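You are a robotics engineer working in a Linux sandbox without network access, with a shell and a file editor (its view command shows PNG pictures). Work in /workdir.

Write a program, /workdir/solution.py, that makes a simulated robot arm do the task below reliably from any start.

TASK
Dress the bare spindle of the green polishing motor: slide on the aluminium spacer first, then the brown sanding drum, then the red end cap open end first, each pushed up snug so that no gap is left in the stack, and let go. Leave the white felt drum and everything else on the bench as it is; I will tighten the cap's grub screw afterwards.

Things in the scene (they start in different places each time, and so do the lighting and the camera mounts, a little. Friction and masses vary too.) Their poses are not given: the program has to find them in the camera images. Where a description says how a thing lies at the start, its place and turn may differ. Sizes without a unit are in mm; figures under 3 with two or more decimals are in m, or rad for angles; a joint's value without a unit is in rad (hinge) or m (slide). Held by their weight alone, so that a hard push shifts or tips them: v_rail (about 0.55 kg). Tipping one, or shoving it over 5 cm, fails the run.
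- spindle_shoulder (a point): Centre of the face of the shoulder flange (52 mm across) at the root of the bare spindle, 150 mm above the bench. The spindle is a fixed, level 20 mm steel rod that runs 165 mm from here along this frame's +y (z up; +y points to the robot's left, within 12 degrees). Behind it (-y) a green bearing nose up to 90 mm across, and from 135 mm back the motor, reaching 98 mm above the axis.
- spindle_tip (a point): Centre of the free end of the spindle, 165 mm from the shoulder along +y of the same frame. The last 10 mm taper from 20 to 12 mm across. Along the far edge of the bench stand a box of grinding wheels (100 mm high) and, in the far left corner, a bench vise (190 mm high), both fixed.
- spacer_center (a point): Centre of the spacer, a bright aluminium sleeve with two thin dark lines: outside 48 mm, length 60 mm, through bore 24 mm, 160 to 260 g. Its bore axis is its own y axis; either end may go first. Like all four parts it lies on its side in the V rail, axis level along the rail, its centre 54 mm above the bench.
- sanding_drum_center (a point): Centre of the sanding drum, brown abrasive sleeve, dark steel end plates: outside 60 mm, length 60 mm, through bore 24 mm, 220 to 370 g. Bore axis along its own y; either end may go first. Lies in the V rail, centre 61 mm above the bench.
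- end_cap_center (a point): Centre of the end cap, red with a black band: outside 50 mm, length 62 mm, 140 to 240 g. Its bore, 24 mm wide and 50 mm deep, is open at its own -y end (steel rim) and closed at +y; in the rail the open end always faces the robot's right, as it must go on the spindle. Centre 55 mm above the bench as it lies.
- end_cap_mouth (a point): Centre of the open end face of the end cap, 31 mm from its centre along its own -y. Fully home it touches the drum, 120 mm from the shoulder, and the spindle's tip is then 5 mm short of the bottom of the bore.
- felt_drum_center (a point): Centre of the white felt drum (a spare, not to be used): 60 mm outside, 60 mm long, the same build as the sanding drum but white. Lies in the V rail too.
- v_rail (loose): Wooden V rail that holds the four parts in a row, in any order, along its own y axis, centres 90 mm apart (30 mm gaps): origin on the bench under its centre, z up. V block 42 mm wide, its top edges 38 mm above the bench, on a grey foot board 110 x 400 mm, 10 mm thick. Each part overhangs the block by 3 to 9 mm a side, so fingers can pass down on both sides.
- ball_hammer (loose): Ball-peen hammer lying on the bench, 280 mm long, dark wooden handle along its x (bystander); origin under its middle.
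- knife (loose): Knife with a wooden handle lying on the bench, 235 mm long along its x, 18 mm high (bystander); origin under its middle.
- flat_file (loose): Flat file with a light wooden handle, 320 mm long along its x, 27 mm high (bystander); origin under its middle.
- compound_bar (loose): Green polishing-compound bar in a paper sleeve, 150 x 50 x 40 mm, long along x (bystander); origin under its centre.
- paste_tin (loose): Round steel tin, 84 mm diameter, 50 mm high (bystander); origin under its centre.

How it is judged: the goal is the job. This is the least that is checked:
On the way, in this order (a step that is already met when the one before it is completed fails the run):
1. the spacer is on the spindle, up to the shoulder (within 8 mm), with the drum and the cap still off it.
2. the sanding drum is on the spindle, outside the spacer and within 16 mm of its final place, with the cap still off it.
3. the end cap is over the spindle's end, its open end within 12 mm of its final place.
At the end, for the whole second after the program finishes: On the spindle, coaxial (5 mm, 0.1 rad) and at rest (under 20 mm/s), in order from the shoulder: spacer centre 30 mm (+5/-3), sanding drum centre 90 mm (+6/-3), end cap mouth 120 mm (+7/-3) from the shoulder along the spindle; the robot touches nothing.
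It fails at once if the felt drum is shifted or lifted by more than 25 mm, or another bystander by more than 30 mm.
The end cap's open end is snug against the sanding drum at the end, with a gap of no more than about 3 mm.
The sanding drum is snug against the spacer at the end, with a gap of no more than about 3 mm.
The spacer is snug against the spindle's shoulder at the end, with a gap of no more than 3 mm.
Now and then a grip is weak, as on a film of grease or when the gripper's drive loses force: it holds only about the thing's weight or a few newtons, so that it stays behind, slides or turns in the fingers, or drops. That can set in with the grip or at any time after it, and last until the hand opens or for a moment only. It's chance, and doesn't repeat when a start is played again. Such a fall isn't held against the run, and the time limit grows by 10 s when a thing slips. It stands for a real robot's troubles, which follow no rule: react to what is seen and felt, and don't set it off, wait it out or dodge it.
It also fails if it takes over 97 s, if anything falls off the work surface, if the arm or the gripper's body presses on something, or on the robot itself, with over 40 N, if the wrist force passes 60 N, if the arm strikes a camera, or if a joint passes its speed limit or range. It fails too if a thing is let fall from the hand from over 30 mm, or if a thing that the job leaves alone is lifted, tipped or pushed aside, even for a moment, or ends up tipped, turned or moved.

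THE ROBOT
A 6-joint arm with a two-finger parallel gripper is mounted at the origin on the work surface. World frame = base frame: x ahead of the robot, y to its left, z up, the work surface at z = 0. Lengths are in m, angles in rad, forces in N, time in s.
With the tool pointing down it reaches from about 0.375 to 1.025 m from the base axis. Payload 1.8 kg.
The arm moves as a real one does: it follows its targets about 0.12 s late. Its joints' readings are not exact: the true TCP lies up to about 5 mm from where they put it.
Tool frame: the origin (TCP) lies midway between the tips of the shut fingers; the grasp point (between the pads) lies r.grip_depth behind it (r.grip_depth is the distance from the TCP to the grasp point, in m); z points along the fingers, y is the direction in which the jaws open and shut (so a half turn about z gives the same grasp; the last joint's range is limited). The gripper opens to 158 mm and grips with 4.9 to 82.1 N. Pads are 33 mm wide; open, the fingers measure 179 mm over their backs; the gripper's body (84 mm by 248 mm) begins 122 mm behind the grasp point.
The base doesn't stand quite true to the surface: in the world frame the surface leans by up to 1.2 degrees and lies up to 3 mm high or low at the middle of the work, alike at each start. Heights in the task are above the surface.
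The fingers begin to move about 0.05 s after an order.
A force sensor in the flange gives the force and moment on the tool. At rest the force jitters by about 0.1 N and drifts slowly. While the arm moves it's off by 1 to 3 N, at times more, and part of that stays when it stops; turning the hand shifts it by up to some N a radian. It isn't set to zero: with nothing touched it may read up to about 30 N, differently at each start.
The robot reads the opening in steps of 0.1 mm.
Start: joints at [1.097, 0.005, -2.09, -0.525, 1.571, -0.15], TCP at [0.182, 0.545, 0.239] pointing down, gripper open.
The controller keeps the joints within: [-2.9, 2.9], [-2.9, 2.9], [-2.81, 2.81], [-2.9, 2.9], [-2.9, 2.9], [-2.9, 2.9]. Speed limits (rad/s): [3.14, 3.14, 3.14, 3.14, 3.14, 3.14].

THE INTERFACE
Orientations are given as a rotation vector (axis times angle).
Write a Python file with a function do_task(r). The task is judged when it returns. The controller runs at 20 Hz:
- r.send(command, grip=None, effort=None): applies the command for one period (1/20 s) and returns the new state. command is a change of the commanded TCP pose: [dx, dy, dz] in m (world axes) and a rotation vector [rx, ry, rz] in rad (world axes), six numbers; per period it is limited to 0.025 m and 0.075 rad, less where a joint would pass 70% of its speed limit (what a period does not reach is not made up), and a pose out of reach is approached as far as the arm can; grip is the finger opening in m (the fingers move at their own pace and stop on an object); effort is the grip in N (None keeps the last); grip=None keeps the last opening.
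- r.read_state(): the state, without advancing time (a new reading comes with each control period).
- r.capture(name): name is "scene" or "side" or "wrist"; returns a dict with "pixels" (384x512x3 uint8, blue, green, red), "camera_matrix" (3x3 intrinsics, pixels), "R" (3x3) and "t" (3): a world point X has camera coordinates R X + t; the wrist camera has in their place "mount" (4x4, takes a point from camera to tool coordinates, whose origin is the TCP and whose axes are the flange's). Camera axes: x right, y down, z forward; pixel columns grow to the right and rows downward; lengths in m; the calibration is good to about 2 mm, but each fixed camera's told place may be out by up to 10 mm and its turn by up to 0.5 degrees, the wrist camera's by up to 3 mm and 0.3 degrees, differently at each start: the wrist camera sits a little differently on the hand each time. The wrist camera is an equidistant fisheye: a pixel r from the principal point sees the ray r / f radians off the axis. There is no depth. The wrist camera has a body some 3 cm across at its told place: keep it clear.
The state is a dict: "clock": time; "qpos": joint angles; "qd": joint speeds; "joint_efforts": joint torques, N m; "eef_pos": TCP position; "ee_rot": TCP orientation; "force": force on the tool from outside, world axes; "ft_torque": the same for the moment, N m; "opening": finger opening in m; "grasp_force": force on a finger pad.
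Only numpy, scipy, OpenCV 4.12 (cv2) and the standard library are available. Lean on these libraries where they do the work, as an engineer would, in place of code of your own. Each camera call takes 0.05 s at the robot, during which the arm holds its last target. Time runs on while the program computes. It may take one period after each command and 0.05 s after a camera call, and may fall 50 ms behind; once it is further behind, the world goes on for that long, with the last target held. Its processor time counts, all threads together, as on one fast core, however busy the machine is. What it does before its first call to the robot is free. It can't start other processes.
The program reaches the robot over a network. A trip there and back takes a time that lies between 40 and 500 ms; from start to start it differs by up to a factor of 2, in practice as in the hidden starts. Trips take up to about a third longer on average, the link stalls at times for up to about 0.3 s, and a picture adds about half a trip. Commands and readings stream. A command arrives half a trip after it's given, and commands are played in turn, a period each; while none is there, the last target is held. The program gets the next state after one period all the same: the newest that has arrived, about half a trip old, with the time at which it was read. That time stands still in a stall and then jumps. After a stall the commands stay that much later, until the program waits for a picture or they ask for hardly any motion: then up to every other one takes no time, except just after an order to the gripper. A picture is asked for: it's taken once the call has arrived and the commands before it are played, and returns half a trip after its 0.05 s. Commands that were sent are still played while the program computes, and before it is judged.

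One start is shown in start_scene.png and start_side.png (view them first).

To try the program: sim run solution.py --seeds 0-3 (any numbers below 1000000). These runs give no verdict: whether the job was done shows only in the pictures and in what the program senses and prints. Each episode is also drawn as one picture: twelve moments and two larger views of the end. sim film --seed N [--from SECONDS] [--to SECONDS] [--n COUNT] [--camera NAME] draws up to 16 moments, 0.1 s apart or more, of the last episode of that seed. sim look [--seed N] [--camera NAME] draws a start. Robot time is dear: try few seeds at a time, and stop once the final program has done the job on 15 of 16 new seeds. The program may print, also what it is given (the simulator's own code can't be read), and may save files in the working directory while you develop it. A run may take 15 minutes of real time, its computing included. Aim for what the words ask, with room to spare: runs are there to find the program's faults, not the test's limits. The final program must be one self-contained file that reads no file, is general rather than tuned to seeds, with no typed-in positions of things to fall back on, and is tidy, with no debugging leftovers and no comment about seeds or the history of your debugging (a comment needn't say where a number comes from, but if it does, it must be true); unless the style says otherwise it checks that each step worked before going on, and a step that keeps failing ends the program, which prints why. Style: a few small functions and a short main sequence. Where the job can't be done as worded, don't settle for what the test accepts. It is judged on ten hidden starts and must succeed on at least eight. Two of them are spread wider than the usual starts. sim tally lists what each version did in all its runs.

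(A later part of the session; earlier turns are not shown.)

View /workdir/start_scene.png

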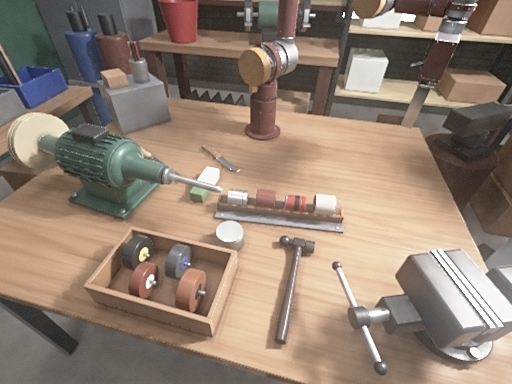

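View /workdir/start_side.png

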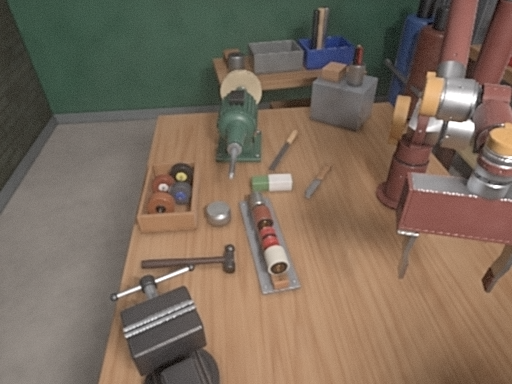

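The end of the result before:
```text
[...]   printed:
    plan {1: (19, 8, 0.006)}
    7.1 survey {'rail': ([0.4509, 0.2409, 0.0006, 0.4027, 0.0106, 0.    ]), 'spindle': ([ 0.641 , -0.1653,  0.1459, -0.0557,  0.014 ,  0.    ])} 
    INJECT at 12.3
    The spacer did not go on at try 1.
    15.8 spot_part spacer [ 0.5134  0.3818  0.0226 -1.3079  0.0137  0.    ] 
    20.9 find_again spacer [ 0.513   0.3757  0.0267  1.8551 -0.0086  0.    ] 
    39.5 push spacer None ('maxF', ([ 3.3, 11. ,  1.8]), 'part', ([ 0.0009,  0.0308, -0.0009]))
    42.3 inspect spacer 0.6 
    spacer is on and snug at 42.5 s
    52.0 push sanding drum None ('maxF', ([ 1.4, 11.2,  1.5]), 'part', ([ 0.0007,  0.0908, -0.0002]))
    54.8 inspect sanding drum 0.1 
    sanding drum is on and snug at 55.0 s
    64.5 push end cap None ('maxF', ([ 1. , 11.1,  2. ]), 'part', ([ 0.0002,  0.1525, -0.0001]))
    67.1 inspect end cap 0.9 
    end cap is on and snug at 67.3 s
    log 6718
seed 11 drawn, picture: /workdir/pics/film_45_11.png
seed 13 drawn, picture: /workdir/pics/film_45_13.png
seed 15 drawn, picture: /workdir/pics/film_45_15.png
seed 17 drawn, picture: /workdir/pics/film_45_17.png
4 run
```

View /workdir/pics/film_45_13.png

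```bash
cd /workdir; sed -n 1,330p solution.py
```

```bash
cd /workdir; sed -n '331,$p' solution.py
```

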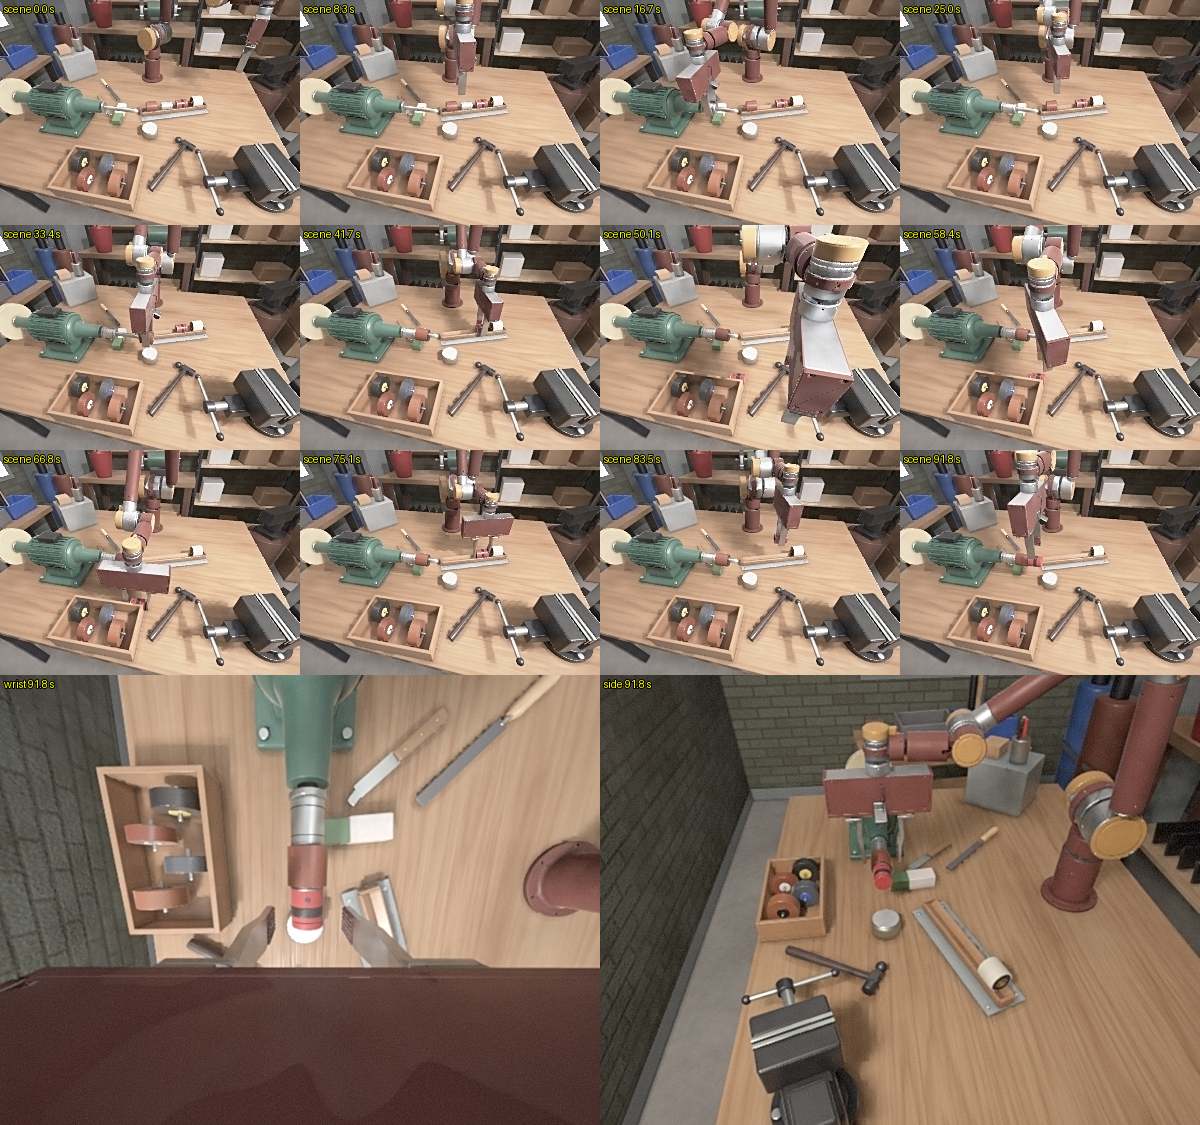

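```text
"""Dress the polishing spindle: spacer, sanding drum and end cap, each pushed up snug.

Things are found by fitting cylinder models to the pictures; the parts are slid on under force
guidance. A pose is [x, y, z, yaw, pitch, roll]; with no turn its axis (own y) is world +y.
"""
from collections import namedtuple
from itertools import permutations, product

import cv2
import numpy as np
from scipy.ndimage import gaussian_filter1d
from scipy.spatial.transform import Rotation


class Failure(Exception):
    """A step that did not work, even when tried again."""


# ---------------------------------------------------------------- models and poses

# Along a shape's axis: sides (y0, r0, y1, r1) are outlines, rims (y, r, face) are circular edges,
# with face -1 or 1 at an end, lines (y, r) are thin dark rings, paint is (y0, y1, r, colour), and
# mouths (y, r, face) are bore openings. `rest` is the height of the axis above the bench at the start.
Shape = namedtuple("Shape", "name radius length rest sides rims lines paint mouths", defaults=[()])


def sleeve(name, radius, length, rest, paint, ends, bands=(), lines=(), mouths=()):
    return Shape(name, radius, length, rest, [(ends[0], radius, ends[1], radius)],
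                 [(ends[0], radius, -1), (ends[1], radius, 1)] + [(y, radius, 0) for y in bands],
                 [(y, radius) for y in lines], [(a, b, radius, colour) for a, b, colour in paint],
                 [(y, .012, np.sign(y)) for y in mouths])


SPACER = sleeve("spacer", .024, .060, .054, [(-.027, .027, "pale")], (-.03, .03), lines=(-.018, .018))
DRUM = sleeve("sanding drum", .030, .060, .061, [(-.026, .026, "brown")], (-.0286, .0286), mouths=(-.03, .03))
CAP = sleeve("end cap", .025, .062, .055, [(-.026, -.004, "red"), (0, .01, "dark"), (.014, .03, "red")],
             (-.0305, .031), bands=(-.028, -.002, .0123), lines=(.021,))
SPINDLE = Shape("spindle", .010, .165, .150,
                [(.015, .01, .085, .01), (.085, .01, .155, .01), (.155, .01, .165, .006),
                 (-.008, .026, 0, .026), (-.045, .029, -.02, .027)],
                [(0, .026, 1), (-.008, .026, 0), (.165, .006, 1)], [],
                [(.015, .16, .01, "pale"), (-.007, -.001, .026, "pale"), (-.017, -.012, .015, "dark"),
                 (-.035, -.021, .027, "green")])
ROD_END = SPINDLE._replace(sides=[(.125, .01, .155, .01), (.155, .01, .165, .006)], rims=[(.165, .006, 1)],
                           paint=[(.125, .16, .01, "pale")])
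STACK = (SPACER, DRUM, CAP)
# The marks seen on either side of each part's joint when it is closed:
# (distance from the joint, radius, Lab channel, 1 for a step or 2 for a dark line, sign).
JOINT_MARKS = {SPACER.name: ((-.0085, .028, 0, 1, 1), (.012, .024, 0, 2, 1)),
               DRUM.name: ((-.012, .024, 0, 2, 1), (.0014, .030, 1, 1, 1)),
               CAP.name: ((-.0014, .030, 1, 1, -1), (.0043, .025, 1, 1, 1))}
RAIL_SLOTS = (-.135, -.045, .045, .135)
BORE_PLAY = .002
GAP_AIM, GAP_LIMIT = .0015, .003
WORK_AREA, WORK_AREA_REACH = np.array([.65, .05, 0, 0, 0, 0]), .4  # the square of bench that is searched
BENCH_PLANE = np.array([.005, .0137, -.005])  # the base's fixed lean on the bench: z = a x + b y + c


def unit(v):
    return v / np.linalg.norm(v, axis=-1, keepdims=True)


def axis_of(pose):
    yaw, pitch = pose[..., 3], pose[..., 4]
    return np.stack([-np.sin(yaw) * np.cos(pitch), np.cos(yaw) * np.cos(pitch), np.sin(pitch)], -1)


def turn_of(pose):
    return Rotation.from_euler("ZYX", pose[[3, 5, 4]])


def shifted(pose, x=0., y=0., z=0.):
    """The pose moved along its own axes."""
    return np.r_[pose[:3] + turn_of(pose).apply([x, y, z]), pose[3:]]


def local(pose, points):
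    """World points in the frame of a pose."""
    return turn_of(pose).inv().apply(points - pose[:3])


def level(pose, height):
    """The pose laid parallel to the bench, at a height above it."""
    x, y, _, yaw = pose[:4]
    return np.array([x, y, height + BENCH_PLANE @ [x, y, 1], yaw, BENCH_PLANE @ [-np.sin(yaw), np.cos(yaw), 0], 0])


# ---------------------------------------------------------------- model fitting

def colour_maps(image):
    """How well each pixel matches each named colour, 0 to 1."""
    hue, sat, val = cv2.split(cv2.cvtColor(cv2.GaussianBlur(image, (0, 0), 1.), cv2.COLOR_BGR2HSV))
    hue = (hue + 90) % 360 - 90

    def ramp(x, zero, one):
        return np.clip((x - zero) / (one - zero), 0, 1)
    return {"red": ramp(hue, -25, -15) * ramp(hue, 9, 5) * ramp(sat, .2, .32) * ramp(val, .2, .3),
            "brown": ramp(hue, 5, 9) * ramp(hue, 20, 16) * ramp(sat, .16, .26) * ramp(val, .15, .25),
            "green": ramp(hue, 80, 110) * ramp(hue, 215, 195) * ramp(sat, .05, .13),
            "pale": ramp(sat, .24, .14) * ramp(val, .15, .3),
            "dark": ramp(val, .55, .4) * ramp(sat, .45, .3)}


class View:
    """One picture, evenly exposed, with its camera placed in the world."""

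    def __init__(self, shot, tool=None):
        self.K, self.fisheye = shot["camera_matrix"], "mount" in shot
        if self.fisheye:
            camera = tool @ shot["mount"]
            self.R, self.eye = camera[:3, :3].T, camera[:3, 3]
        else:
            self.R, self.eye = shot["R"], -shot["R"].T @ shot["t"]
        gain = .66 / np.median(shot["pixels"][100:280:4, 100:400:4].max(-1))
        image = np.minimum(shot["pixels"] * np.float32(gain), 1)
        self.colours, self.filtered = colour_maps(image), {}
        self.lab = cv2.cvtColor(image, cv2.COLOR_BGR2Lab) * np.float32([1, 3, 3])

    def project(self, points):
        c = (points - self.eye) @ self.R.T
        off_axis = np.hypot(c[..., 0], c[..., 1]) + 1e-9
        scale = np.arctan2(off_axis, c[..., 2]) / off_axis if self.fisheye else 1 / c[..., 2]
        return (c[..., :2] * (scale * self.K[0, 0])[..., None] + self.K[:2, 2]).astype(np.float32)

    def sample(self, image, points):
        """Values of an image at an (n, m, 3) array of world points; zero outside the picture."""
        uv = self.project(points)
        return np.concatenate([cv2.remap(image, uv[i:i + 30000], None, cv2.INTER_LINEAR)
                               for i in range(0, len(uv), 30000)])

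    def derivatives(self, blur):
        """Colour gradients (x and y, stacked) and a map of thin dark lines, at one scale."""
        if blur not in self.filtered:
            lab = cv2.GaussianBlur(self.lab, (0, 0), blur)
            gradients = [cv2.Scharr(lab, -1, dx, 1 - dx, scale=blur / 32) for dx in (1, 0)]
            grooves = cv2.morphologyEx(self.lab[..., 0], cv2.MORPH_BLACKHAT, np.ones((5, 5), np.uint8))
            self.filtered[blur] = *gradients, cv2.GaussianBlur(grooves, (0, 0), blur) * blur
        return self.filtered[blur]


def outline(shape, poses, eye):
    """What a camera at `eye` sees of many poses: outer edges, edges of an end in sight, dark lines and paint."""
    centre, axis = poses[:, None, :3], axis_of(poses)[:, None]
    along = np.sum((eye - centre) * axis, -1, keepdims=True)
    across = eye - centre - along * axis
    distance = np.linalg.norm(across, axis=-1, keepdims=True)
    front, side = across / distance, np.cross(axis, across / distance)

    def span(a, b, n):
        return a + (b - a) * ((np.arange(n) + .5) / n)[None, :, None]

    def limb(r):
        return np.arccos(np.minimum(r / distance, 1))

    def ring(y, r, angle):
        cos, sin = np.cos(angle), np.sin(angle)
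        return centre + y * axis + r * (cos * front + sin * side), cos * side - sin * front

    edges, faces = [], []
    for y0, r0, y1, r1 in shape.sides:
        n = int(np.clip((y1 - y0) / .004, 3, 14))
        for sign in (-1, 1):
            points = ring(span(y0, y1, n), span(r0, r1, n), sign * limb(r0))[0]
            edges.append((points, np.gradient(points, axis=1)))
    edges += [ring(y, r, span(-1, 1, 12 if r > .01 else 4) * limb(r)) for y, r, _ in shape.rims]
    for circles, arc in ((shape.rims, 1.2), (shape.mouths, np.pi)):
        for y, r, face in circles:
            in_sight = np.clip((face * (along - y) / distance - .05) / .08, 0, 1)[..., 0]
            if in_sight.any():
                faces.append((*ring(y, r, np.pi + span(-arc, arc, 10 if r > .01 else 3)), in_sight))
    lines = [ring(y, r, span(-.9, .9, 12) * limb(r))[0] for y, r in shape.lines]
    paint = [(np.hstack([ring(span(y0, y1, 4), r, k * limb(r))[0] for k in (-.6, 0, .6)]), colour)
             for y0, y1, r, colour in shape.paint]
    return edges, faces, lines, paint


def evidence(shape, poses, view, blur):
    """Edge, dark line and colour support for each pose, each 0 to 1."""
    edges, faces, lines, paint = outline(shape, poses, view.eye)
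    gx, gy, grooves = view.derivatives(blur)

    def contrast(points, tangents):
        t = unit(view.project(points + 1e-3 * unit(tangents)) - view.project(points) + 1e-6)
        step = np.linalg.norm(view.sample(gx, points) * t[..., 1:] - view.sample(gy, points) * t[..., :1], axis=-1)
        return step / (step + 6)
    outer = contrast(*map(np.hstack, zip(*edges)))
    extra = sum(np.sum(in_sight * (contrast(points, tangents) - .25), 1) for points, tangents, in_sight in faces)
    depths = [view.sample(grooves, points) for points in lines] or [np.zeros((len(poses), 1))]
    line = np.prod([np.mean(d / (d + 8), 1) for d in depths], 0) ** (1 / len(depths))
    return (outer.mean(1) + extra / outer.shape[1], line,
            np.mean([view.sample(view.colours[colour], points).mean(1) for points, colour in paint], 0))


def score(shape, poses, views, blur=.8):
    return np.mean([np.dot([1, .9, .4], evidence(shape, np.atleast_2d(poses), view, blur)) for view in views], 0)


def grid(centre, **ranges):
    """Poses round a centre; each keyword gives a coordinate's (reach, step)."""
    axes = []
    for middle, name in zip(centre, ("x", "y", "z", "yaw", "pitch", "roll")):
        reach, step = ranges.get(name, (0, 1))
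        axes.append(middle + step * np.arange(-round(reach / step), round(reach / step) + 1))
    return np.stack(np.meshgrid(*axes), -1).reshape(-1, 6)


def best_of(merit, trials):
    return trials[np.argmax(merit(trials))]


def refine(merit, start, rounds=6, x=0., y=0., z=0., yaw=0., pitch=0.):
    """Cross-entropy search for the best `merit` near `start`, over the coordinates that are given a spread."""
    rng = np.random.default_rng(0)
    mean, cov = start, np.diag(np.square([x, y, z, yaw, pitch, 0]))
    for _ in range(rounds):
        trials = rng.multivariate_normal(mean, cov, 128, method="eigh", check_valid="ignore")
        elite = trials[np.argsort(merit(trials))[-16:]]
        cov = .85 * (elite - mean).T @ (elite - mean) / len(elite) + .15 * cov
        mean = elite.mean(0)
    return mean


def polish(shape, views, pose, **spread):
    """Fit a shape to the pictures from a close guess, first blurred and then sharp."""
    pose = refine(lambda p: score(shape, p, views, 2.), pose, 4, **spread)
    return refine(lambda p: score(shape, p, views), pose, **{k: v / 2 for k, v in spread.items()})


def slide_fit(shape, views, pose, reach):
    """Best pose within `reach` along the shape's own axis."""
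    trials = pose + np.outer(np.arange(-reach, reach, .0003), np.r_[axis_of(pose), 0, 0, 0])
    return best_of(lambda p: score(shape, p, views), trials)


def locate(shape, views, guess, reach, turn, z=0.):
    """Best pose within `reach` and `turn` of a guess; `z` is the doubt about its height."""
    trials = grid(guess, x=(reach, .004), y=(reach, .004), yaw=(turn, .008 / shape.length))
    pose = best_of(lambda p: score(shape, p, views[:1], 2.), trials)
    pose = polish(shape, views, pose, x=.002, y=.002, z=z, yaw=.003 / shape.length)
    return polish(shape, views, slide_fit(shape, views, pose, .014), x=.001, y=.001, z=z / 2, yaw=.001 / shape.length)


def marked(view, poses, offsets, colour, blur):
    """Colour match, blurred over `blur` m, at points in the frames of many level poses; a column for each point."""
    x, y, z = np.transpose(offsets)
    cos, sin = np.cos(poses[:, 3:4]), np.sin(poses[:, 3:4])
    points = poses[:, None, :3] + np.stack([x * cos - y * sin, x * sin + y * cos, z + 0 * cos], -1)
    pixels = blur * view.K[0, 0] / np.linalg.norm(poses[:, :3].mean(0) - view.eye)
    return view.sample(cv2.GaussianBlur(view.colours[colour], (0, 0), pixels), points)


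# ---------------------------------------------------------------- finding things

def spindle_merit(view, poses):
    """Rough match for the spindle: a thin steel rod that leaves a narrow green nose."""
    def at(colour, xs, ys):
        return marked(view, poses, [(x, y, 0) for x in xs for y in ys], colour, .004).mean(1)
    rod = (.03, .07, .11, .15)
    return (at("pale", [0], rod) - at("pale", [-.035, .035], rod) - .3 * at("pale", [0], [.19])
            + 1.5 * at("green", [-.015, .015], [-.03, -.06, -.1]) - at("green", [0], [0, .02, .05])
            - .5 * at("green", [-.055, .055], [-.03]))


def rail_merit(view, poses):
    """Rough match for the rail: a red, a brown and two pale parts in a row over a grey board."""
    red, brown, pale = (marked(view, poses, [(0, y, .057) for y in RAIL_SLOTS], colour, .008)
                        for colour in ("red", "brown", "pale"))
    rows = [1.5 * red[:, a] + brown[:, b] + pale[:, c] + pale[:, d] for a, b, c, d in permutations(range(4)) if c < d]
    board = marked(view, poses, [(.043, y, .01) for y in (-.18, -.06, .06, .18)], "pale", .005)
    return np.max(rows, 0) + board.sum(1) / 2


def spot(merit, view, centre, height, reach, turn):
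    """Rough level pose that suits `merit` best, within `reach` and `turn` of a centre."""
    trials = grid(level(centre, height), x=(reach, .012), y=(reach, .016), yaw=(turn, .09))
    best = best_of(lambda p: merit(view, p), trials)
    return level(refine(lambda p: merit(view, p), best, x=.006, y=.008, yaw=.05), height)


def read_rail(view, rough):
    """Poses of the rail and of the three wanted parts, by name, from a wrist picture of the whole rail."""
    poses = {}
    for part, colour in ((CAP, "red"), (DRUM, "brown")):
        match = marked(view, rough[None], [(0, y, part.rest) for y in RAIL_SLOTS], colour, .01)
        poses[part.name] = locate(part, [view], level(shifted(rough, y=RAIL_SLOTS[match.argmax()]), part.rest), .028, .13)
    a, b = sorted(poses.values(), key=lambda pose: local(rough, pose[:3])[1])
    line = np.r_[a[:3], np.arctan2(a[0] - b[0], b[1] - a[1]), 0, 0]
    rail = level(shifted(line, y=local(line, rough[:3])[1]), 0)
    poses[SPACER.name] = slide_fit(SPACER, [view], level(rail, SPACER.rest), .24)
    return {"rail": rail, **{part.name: level(np.r_[poses[part.name][:3], rail[3]], part.rest) for part in STACK}}


def recognised(shape, pose, view, least_colour=.55):
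    """Whether the picture really shows the shape at this pose."""
    edge, line, colour = np.ravel(evidence(shape, pose[None], view, .8))
    if shape is SPACER:  # it mirrors what is round it, so its lines count for more than its colour
        return edge > .28 and line > .27 and colour > .4
    return edge > .28 and colour > least_colour


def spot_part(part, view, hand):
    """Where a wrist picture, taken with the hand open, shows the part lying loose, or None."""
    spots = grid(level(np.r_[hand[:3], 0], part.radius + .012), x=(.3, .005), y=(.3, .005))
    eye, seen = local(hand, view.eye), local(hand, spots[:, :3])
    x, y, _ = (eye + (seen - eye) * eye[2] / (eye[2] - seen[:, 2:])).T  # where the sight lines pass the fingers
    clear = (y < -.035) | ((np.abs(x) < .06) & (y < .055))
    spots = spots[clear & (marked(view, spots, [(0, 0, 0)], part.paint[0][3], .01)[:, 0] > .4)]
    if not len(spots):
        return None
    yaws = np.arange(-np.pi / 2, np.pi * (1.5 if part is CAP else .5), .2)
    merits = np.array([np.prod(np.add(evidence(part, spots + [0, 0, 0, yaw, 0, 0], view, 1.5), .05), 0) for yaw in yaws])
    spots[:, 3], merits, fits = yaws[merits.argmax(0)], merits.max(0), []
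    for _ in range(4):
        best = spots[np.argmax(merits)]
        merits[np.linalg.norm(spots[:, :2] - best[:2], axis=1) < .03] = 0
        fits.append(polish(part, [view], best, x=.003, y=.003, z=.012, yaw=.1))
    fits = [pose for pose in fits if recognised(part, pose, view, .75) and abs(pose[2] - .04) < .06]
    return best_of(lambda p: score(part, p, [view]), np.array(fits)) if fits else None


def resting_pose(part, views, rough, world):
    """Exact pose of a loose part, first seen at `rough` in the first view, from several views."""
    ray, fits = rough[:3] - views[0].eye, []
    turns = (0, np.pi / 2) if part is DRUM else (0,)  # the drum's outline is square
    for height, turn in product(part.radius + np.arange(0, .055, .01), turns):
        point = rough[:3] + ray * (level(rough, height)[2] - rough[2]) / ray[2]
        fits.append((height, polish(part, views, level(np.r_[point, rough[3] + turn], height), x=.002, y=.002, yaw=.05)))
    height, pose = max(fits, key=lambda fit: score(part, fit[1], views[1:])[0])
    if part is not CAP:  # either end may go first
        pose[3] = (pose[3] + 1) % np.pi - 1
```

```text
    pose[3] = usable_yaw(pose[3], pose[:3])
    return level(pose, part.rest if in_rail(pose, world) else height)


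def in_rail(pose, world):
    x, y, z = local(world["rail"], pose[:3])
    return abs(x) < .008 and abs(y) < .18 and z < .075 and abs(np.sin(pose[3] - world["rail"][3])) < .1


def joint_gap(view, part, joint):
    """Width of a small gap in front of a part on the spindle, from the marks on both sides of it."""
    offsets, angles, found = np.arange(-.0045, .0045, .0001), np.linspace(-.5, .5, 15)[:, None], []
    for y, r, channel, order, sign in JOINT_MARKS[part.name]:
        strip = np.stack(np.broadcast_arrays(r * np.sin(angles), y + offsets, r * np.cos(angles) - BORE_PLAY), -1)
        profile = view.sample(view.lab, joint[:3] + strip @ turn_of(joint).as_matrix().T).mean(0)[:, channel]
        found.append(offsets[np.argmax(sign * gaussian_filter1d(profile, 7, order=order, mode="nearest"))])
    return found[1] - found[0]


def jaw_offset(view, opening):
    """How far to the side the middle between the fingertips appears, in a view placed in the tool frame."""
    shift, spread = (a.reshape(-1, 1) for a in np.meshgrid(np.arange(-.007, .007, .0002), np.arange(-.001, .003, .0004)))
    contrast = 0
    for sign in (-1, 1):
        x, y = np.broadcast_arrays(np.linspace(-.012, .008, 20), shift + sign * (opening / 2 + spread))
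        step = view.sample(view.derivatives(.8)[0], np.stack([x, y, 0 * x], -1)).mean(1)
        contrast += np.sqrt(np.linalg.norm(step, axis=-1))
    return shift[np.argmax(contrast), 0]


# ---------------------------------------------------------------- the arm

PERIOD = .05
TRAVEL_HEIGHT, CARRY_HEIGHT, UNDER_ROD = .22, .17, .095
GRIP_FORCE = 45.
TOOL_IN_HAND = Rotation.from_matrix([[0, -1, 0], [-1, 0, 0], [0, 0, -1]])


class Arm:
    """Moves the hand by poses of its grasp point; its y axis is that of a held part, with the camera toward -y."""

    def __init__(self, r):
        self.r, self.state = r, r.read_state()
        self.target = np.r_[self.pose()[:4], 0, 0]
        self.camera_error = np.array([0, jaw_offset(View(r.capture("wrist"), np.eye(4)), self.state["opening"]), 0])

    def pose(self):
        tool = Rotation.from_rotvec(self.state["ee_rot"])
        yaw, roll, pitch = (tool * TOOL_IN_HAND.inv()).as_euler("ZYX")
        position = self.state["eef_pos"] - tool.apply([0, 0, self.r.grip_depth])
        return np.r_[position, usable_yaw(yaw, position), pitch, roll]

    def step(self, target, **grip):
        old, new = (shifted(pose, z=-self.r.grip_depth) for pose in (self.target, target))
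        turn = (turn_of(new) * turn_of(old).inv()).as_rotvec()
        self.target, self.state = target, self.r.send(np.r_[new[:3] - old[:3], turn], **grip)

    def move(self, *goals, speed=.5, stop=lambda: False, **grip):
        """Pass smoothly by each goal and end at the last. False if `stop` ended the move."""
        start, legs, begin, end = self.target, [], 0., 0.
        for leg in np.diff([start, *goals], axis=0):
            length, angle = np.linalg.norm(leg[:3]), np.linalg.norm(leg[3:])
            if length + angle > 1e-6:
                duration = max(1.5 * length / speed, np.sqrt(length / .3), 1.1 * angle, PERIOD)
                begin = max(begin, end - .3 * duration)
                legs.append((leg, begin, duration))
                begin, end = begin + .7 * duration, begin + duration
        for t in np.arange(PERIOD, end + PERIOD, PERIOD):
            done = [(leg, np.clip((t - begin) / duration, 0, 1)) for leg, begin, duration in legs]
            self.step(start + sum(leg * u * u * (3 - 2 * u) for leg, u in done), **grip)
            if stop():
                return False
        return True

    def feel_down(self, goal):
        """Sink slowly to a pose below. False if something is met on the way."""
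        self.settle()
        free = self.state["force"]
        for pose in np.linspace(self.target, goal, int((self.target[2] - goal[2]) / (.016 * PERIOD)) + 2):
            if np.linalg.norm(self.state["force"] - free) > 5:
                self.step(self.pose() + [0, 0, .001, 0, 0, 0])
                break
            self.step(pose)
        return self.target[2] < goal[2] + .005

    def wait(self, reading, tolerance, least, **grip):
        """Hold still until a reading has stayed the same for 0.1 s, after at least `least` s."""
        start, trail = self.state["clock"], []
        for _ in range(40):
            self.step(self.target, **grip)
            now = self.state["clock"]
            trail.append((now, reading()))
            earlier = [value for clock, value in trail if clock < now - .09]
            if now > start + least and earlier and np.abs(trail[-1][1] - earlier[-1]).max() < tolerance:
                return

    def settle(self):
        self.wait(lambda: self.state["eef_pos"], .0003, .24)

    def grip(self, opening):
        self.wait(lambda: self.state["opening"], .0004, .44, grip=opening, effort=GRIP_FORCE)

    def holds(self, part, by_ends=False):
        return abs(self.state["opening"] - width(part, by_ends)) < .005

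    def look(self):
        self.settle()
        shot = self.r.capture("wrist")
        self.state = self.r.read_state()
        tool = np.eye(4)
        tool[:3, :3] = Rotation.from_rotvec(self.state["ee_rot"]).as_matrix()
        tool[:3, 3] = self.state["eef_pos"] - tool[:3, :3] @ self.camera_error
        return View(shot, tool)

    def look_from(self, pose):
        """Look from a pose in the open, or the nearest in reach, and drop any offset between target and arm."""
        radius = np.hypot(*pose[:2])
        self.move(np.r_[pose[:2] * np.clip(radius, .4, .9) / radius, pose[2:]])
        view = self.look()
        offset = self.pose() - self.target
        self.target = self.target + offset * (1 if np.linalg.norm(offset) > .005 else .5)  # a small one is partly friction
        return view


def usable_yaw(yaw, position, limit=np.pi):
    """The same heading, counted within the turn that the last joint allows at this position."""
    middle = np.arctan2(position[1], position[0]) - .085 / np.hypot(*position[:2]) + np.pi / 2
    return middle + np.clip((yaw - middle + np.pi) % (2 * np.pi) - np.pi, -limit, limit)


def width(part, by_ends=False):
    return part.length if by_ends else 2 * part.radius


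def at_height(pose, z):
    return np.r_[pose[:2], z, pose[3:]]


def carried(hand, held):
    """World poses of a part for one or many poses `held` in the hand."""
    held = np.asarray(held)
    return np.concatenate([hand[:3] + turn_of(hand).apply(held[..., :3]), hand[3:] + held[..., 3:]], -1)


def hand_for(pose, held):
    """The hand pose that puts a held part at `pose`."""
    return shifted(np.r_[pose[:4], pose[4] - held[4], 0], *-held[:3])


def clearance(hands, world):
    """Least distance from the held part, fingers, gripper body and camera to the motor and its spindle."""
    ys = np.arange(-.4, SPINDLE.length, .01)
    radii = np.select([ys < -.135, ys < -.015, ys < world["filled"]], [.1, .045, .03], SPINDLE.radius)
    balls = world["spindle"][:3] + np.outer(ys, axis_of(world["spindle"]))
    centres = np.array([local(hand, balls) for hand in hands])
    boxes = [((0, 0, 0), (.03, .031, .03)), ((0, 0, .06), (.054, .02, .07)),
             ((0, 0, .222), (.124, .042, .1)), ((0, -.07, .216), (.03, .02, .02))]
    return min(np.min(np.linalg.norm(np.maximum(np.abs(centres - middle) - half, 0), axis=-1) - radii)
               for middle, half in boxes)


def backed_off(hand, spindle):
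    """The hand moved along the spindle's direction, if need be, until it is well beyond the tip."""
    short = max(SPINDLE.length + .06 - local(spindle, hand[:3])[1], 0)
    return hand + np.r_[short * axis_of(spindle), 0, 0, 0]


def plan_grasp(part, pose, world, by_ends):
    """Hand poses from a grip on the part out into the open, leaning clear of the spindle if need be, or None."""
    height, routes = pose[2] - level(pose, 0)[2], []
    leans = product((0, -.25, .25, -.45, .45, -.65, .65), (0, -.12, .12))
    for (pitch, roll), depth, lift in product(sorted(leans, key=np.linalg.norm), (.006, 0), (CARRY_HEIGHT, UNDER_ROD)):
        below = .0115 * np.cos(pitch) + .0165 * abs(np.sin(pitch)) + .045 * abs(roll)  # the fingers' lowest corner
        if in_rail(pose, world) and (lift == UNDER_ROD or depth and (pitch or roll)):
            continue
        hand = pose + [0, 0, -min(depth, height - below - .007), 0, pitch, roll]
        hand[3] = usable_yaw(pose[3] + by_ends * np.pi / 2, pose[:3], 2.75)
        out = backed_off(at_height(hand, lift), world["spindle"])
        route = [hand, at_height(hand, lift), out, at_height(out, CARRY_HEIGHT)]
        routes.append((clearance(np.linspace(route[:-1], route[1:], 6).reshape(-1, 6), world), route))
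        if routes[-1][0] > .008:
            break
    room, route = max(routes, key=lambda option: option[0])
    return route if room > .002 else None


# ---------------------------------------------------------------- the steps

def home_in(arm, merit, scene, height, turn, vantage):
    """Spot a thing with the scene camera, then centre the wrist camera on it. Returns its rough pose and that view."""
    pose = spot(merit, scene, WORK_AREA, height, WORK_AREA_REACH, turn)
    for _ in range(3):
        view = arm.look_from(shifted(pose, *vantage))
        earlier, pose = pose, spot(merit, view, pose, height, .11, .27)
        if np.linalg.norm(pose[:2] - earlier[:2]) < .035:
            break
    return pose, view


def survey(arm):
    """Find the rail, the parts and the spindle. `filled` is the length of spindle already dressed."""
    scene = View(arm.r.capture("scene"))
    rail, view = home_in(arm, rail_merit, scene, 0, 1.3, (0, .05, .26))
    world = read_rail(view, rail)
    for part in STACK:
        if not recognised(part, world[part.name], view):
            raise Failure(f"the {part.name} is not to be seen in the rail")
    spindle, view = home_in(arm, spindle_merit, scene, SPINDLE.rest, .36, (-.05, .13, .1))
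    views = [arm.look_from(shifted(spindle, .05, .145, .075)), view]
    spindle = locate(SPINDLE, views, spindle, .028, .12, z=.003)
    if not recognised(SPINDLE, spindle, views[0]):
        raise Failure("the spindle is not to be seen")
    return {**world, "spindle": level(spindle, SPINDLE.rest), "filled": 0.}


def close_on(arm, part, pose, hand, by_ends):
    """With the fingers round the part, centre on it and grip. Returns its pose in the hand, or None."""
    view = arm.look()
    seen = polish(part, [view], pose, x=.002, y=.002, z=.003, yaw=.02)
    if not recognised(part, seen, view):
        return None
    if abs(seen[2] - pose[2]) < .006:  # it rests at its known height, so the difference is the camera's
        arm.camera_error[2] -= seen[2] - pose[2]
        seen[2] = pose[2]
    error = (hand + seen - pose - arm.pose()) * [1, 1, 1, 1, 0, 0]
    if np.linalg.norm(error[:2]) > .001 or abs(error[2]) > .003:
        arm.move(arm.target + error)
        arm.settle()
    arm.grip(0)
    hand = arm.pose()
    return np.r_[0, local(hand, seen[:3])[1:], 0, seen[4] - hand[4], 0] if arm.holds(part, by_ends) else None


def pick(arm, part, pose, world, by_ends=False):
    """Grip the part and lift it into the open. Returns its pose in the hand, or None if it is not held."""
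    route = plan_grasp(part, pose, world, by_ends)
    if route is None:
        print(f"The spindle is in the way of the hand at the {part.name}.")
        return None
    hand, above, out, _ = route
    approach = [at_height(out, TRAVEL_HEIGHT), out, above]
    opening = width(part, by_ends) + (.026 if in_rail(pose, world) else .016)
    if in_rail(pose, world):
        arm.move(*approach, grip=opening)
        arrived = arm.move(hand, speed=.25)
    else:
        arm.move(*approach, at_height(hand, min(above[2], hand[2] + .095)), grip=opening)
        arrived = arm.feel_down(hand)
    held = close_on(arm, part, pose, hand, by_ends) if arrived else None
    if held is None:
        arm.grip(opening)
    arm.move(*(route[1:] + (arm.target - hand) * [1, 1, 0, 1, 0, 0]))
    return held if arm.holds(part, by_ends) else None


def check_hold(arm, part, held, view):
    """The part's pose in the hand as the picture shows it, or None if it is not to be seen there."""
    hand = arm.pose()

    def merit(poses, blur=.8):
        return score(part, carried(hand, poses), [view], blur)
    steady = refine(merit, held, y=.002)
    sunk = refine(merit, steady, y=.002, z=.003)
    turned = best_of(lambda p: merit(p, 2.), grid(held, y=(.024, .003), z=(.016, .004), pitch=(.75, .15)))
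    turned = refine(merit, turned, 10, y=.002, z=.003, pitch=.08)
    if merit(turned) > merit(sunk) + .09:  # depth and pitch are hard to see, so they change only on clear evidence
        held = turned
    else:
        held = sunk if abs(steady[1] - held[1]) > .0014 else steady
    return held if recognised(part, carried(hand, held), view) else None


def push(arm, part, held, spindle, seat):
    """Slide the held part along the spindle, yielding to side forces, until it is stopped, lost or past `seat`."""
    frame, free, stalled = turn_of(spindle), arm.state["force"], []

    def face(hand):
        return local(spindle, carried(hand, held)[:3])[1] - part.length / 2
    for _ in range(200):
        force, goal, clock = frame.inv().apply(arm.state["force"] - free), face(arm.target), arm.state["clock"]
        stalled = stalled + [face(arm.pose())] if force[1] > 6 else []
        if len(stalled) > 5 and stalled[-5] - stalled[-1] < .0005 or goal < seat - .012 or not arm.holds(part):
            break
        speed = .02 if SPINDLE.length - .016 < goal < SPINDLE.length + .003 or goal < seat + .008 else .07
        velocity = np.sign(force) * np.clip(np.abs(force) - 1.8, 0, 6) * .0008
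        velocity[1] = -speed * np.clip((9 - force[1]) / 6, -.3, 1)
        arm.step(arm.target + np.r_[frame.apply(velocity) * PERIOD, 0, 0, 0])
        while arm.state["clock"] == clock:
            arm.step(arm.target)


def thread(arm, part, held, world):
    """Carry the part to the spindle and slide it on. True once it is seen in the hand and well on the rod."""
    spindle, rod = world["spindle"], None
    entry = shifted(spindle, y=SPINDLE.length + part.length / 2 + .012)
    arm.move(hand_for(entry, held), stop=lambda: not arm.holds(part))
    for rise in (0, -.004, .004, -.008, .008, None):
        view = arm.look()
        held = check_hold(arm, part, held, view) if arm.holds(part) else None
        if held is None:
            return False
        out = local(entry, carried(arm.pose(), held)[:3])[1]
        if out < -.04 or rise is None:
            return out < -.04
        rod = polish(ROD_END, [view], spindle, x=.0015) if rod is None else rod
        goal = hand_for(entry + np.r_[rod[:2] - spindle[:2], rise, 0, 0, 0], held)
        if np.linalg.norm(goal - arm.target) > .001:
            back = max(local(spindle, goal[:3])[1] - local(spindle, arm.target[:3])[1], 0)
            arm.move(arm.target + np.r_[back * axis_of(spindle), 0, 0, 0], goal, speed=.1)
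            arm.settle()
        push(arm, part, held, spindle, world["filled"])


def let_go(arm):
    """Take the load off the arm, open the hand and rise clear."""
    arm.move(np.r_[arm.pose()[:3], arm.target[3:]])
    arm.settle()
    arm.grip(max(arm.state["opening"], .06) + .022)
    arm.move(at_height(arm.target, TRAVEL_HEIGHT) * [1, 1, 1, 1, 0, 0])


def put_back(arm, part, world, by_ends=False):
    """Lay the held part down in its place in the rail, so that it can be gripped afresh."""
    route = plan_grasp(part, world[part.name], world, by_ends)
    if route is None:
        raise Failure(f"there is no room to lay the {part.name} back in the rail")
    arm.move(backed_off(arm.target, world["spindle"]), speed=.08)
    arm.move(*route[:0:-1], at_height(route[0], route[0][2] + .035), speed=.3)
    arm.feel_down(route[0])
    let_go(arm)


def inspect(arm, part, world):
    """From above: the part's pose on the spindle and its gap to what is before it, or None if it is not there."""
    joint, view = shifted(world["spindle"], y=world["filled"]), arm.look()
    reach = (SPINDLE.length - world["filled"]) / 2
    pose = slide_fit(part, [view], shifted(joint, y=reach + part.length / 4, z=-BORE_PLAY), reach)
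    pose = polish(part, [view], pose, x=.001, y=.001)
    if not recognised(part, pose, view):
        return None
    gap = local(joint, pose[:3])[1] - part.length / 2
    return pose, gap if gap > .0045 else joint_gap(view, part, joint)


def make_snug(arm, part, world):
    """Push the part home again until the picture shows no gap. False if it is not on the spindle."""
    found = inspect(arm, part, world)
    for _ in range(3):
        if found is None or found[1] < GAP_AIM:
            break
        hand = shifted(found[0], y=.005)
        arm.move(at_height(hand, TRAVEL_HEIGHT), hand, speed=.25)
        arm.settle()
        arm.grip(0)
        push(arm, part, np.array([0, -.005, 0, 0, 0, 0]), world["spindle"], world["filled"])
        let_go(arm)
        found = inspect(arm, part, world)
    if found is not None and found[1] > GAP_LIMIT:
        raise Failure(f"the {part.name} will not go up snug: a gap of {found[1] * 1000:.1f} mm is left")
    return found is not None


def find_again(arm, part, world):
    """Look for a part that has left the hand, from several places if need be, and return how it lies."""
    centre = np.r_[arm.target[:2], .28, 0, 0, 0]
    arm.move(at_height(arm.target, centre[2]), grip=.158)
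    for x, y in ((0, .08), (-.12, 0), (.12, .15), (0, .28), (0, -.1)):
        views = [arm.look_from(shifted(centre, x, y))]
        pose = slide_fit(part, views, level(world["rail"], part.rest), .17)
        if recognised(part, pose, views[0], .75):
            return level(pose, part.rest)
        rough = spot_part(part, views[0], arm.pose())
        if rough is None:
            continue
        bearing = (rough[3] + np.pi / 4) % (np.pi / 2)
        for angle in (bearing, bearing + np.pi / 2):  # slantwise, so that an end of the part shows
            views.append(arm.look_from(np.r_[rough[:2] + [.16 * np.cos(angle), .16 * np.sin(angle) + .07], .24, 0, 0, 0]))
        pose = resting_pose(part, views, rough, world)
        if any(recognised(part, pose, view, .75) for view in views[1:]):
            return pose
    raise Failure(f"the {part.name} slipped and cannot be found")


def try_mount(arm, part, pose, world):
    """One try at fetching the part and seating it. After a failed try the hand is empty."""
    held = pick(arm, part, pose, world)
    if held is None or not thread(arm, part, held, world):
        arm.grip(0)
        if arm.state["opening"] > .03:  # still in the fingers, but badly
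            put_back(arm, part, world)
            return False
        if held is None:
            if not in_rail(pose, world) and pick(arm, part, pose, world, by_ends=True) is not None:
                put_back(arm, part, world, by_ends=True)  # its sides were blocked
            return False
        if local(world["spindle"], arm.target[:3])[1] > SPINDLE.length + .035:  # lost before it was on the rod
            return False
    let_go(arm)
    return make_snug(arm, part, world)


def mount(arm, part, world):
    """Put one part on the spindle, fetching it again if it slips."""
    for attempt in range(5):
        if try_mount(arm, part, find_again(arm, part, world) if attempt else world[part.name], world):
            world["filled"] += part.length
            return
        print(f"The {part.name} did not go on at try {attempt + 1}.")
    raise Failure(f"the {part.name} could not be put on the spindle")


def do_task(r):
    try:
        arm = Arm(r)
        world = survey(arm)
        for part in STACK:
            mount(arm, part, world)
            print(f"{part.name} is on and snug at {arm.state['clock']:.1f} s")
    except Failure as why:
        print("Stopped:", why)
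```

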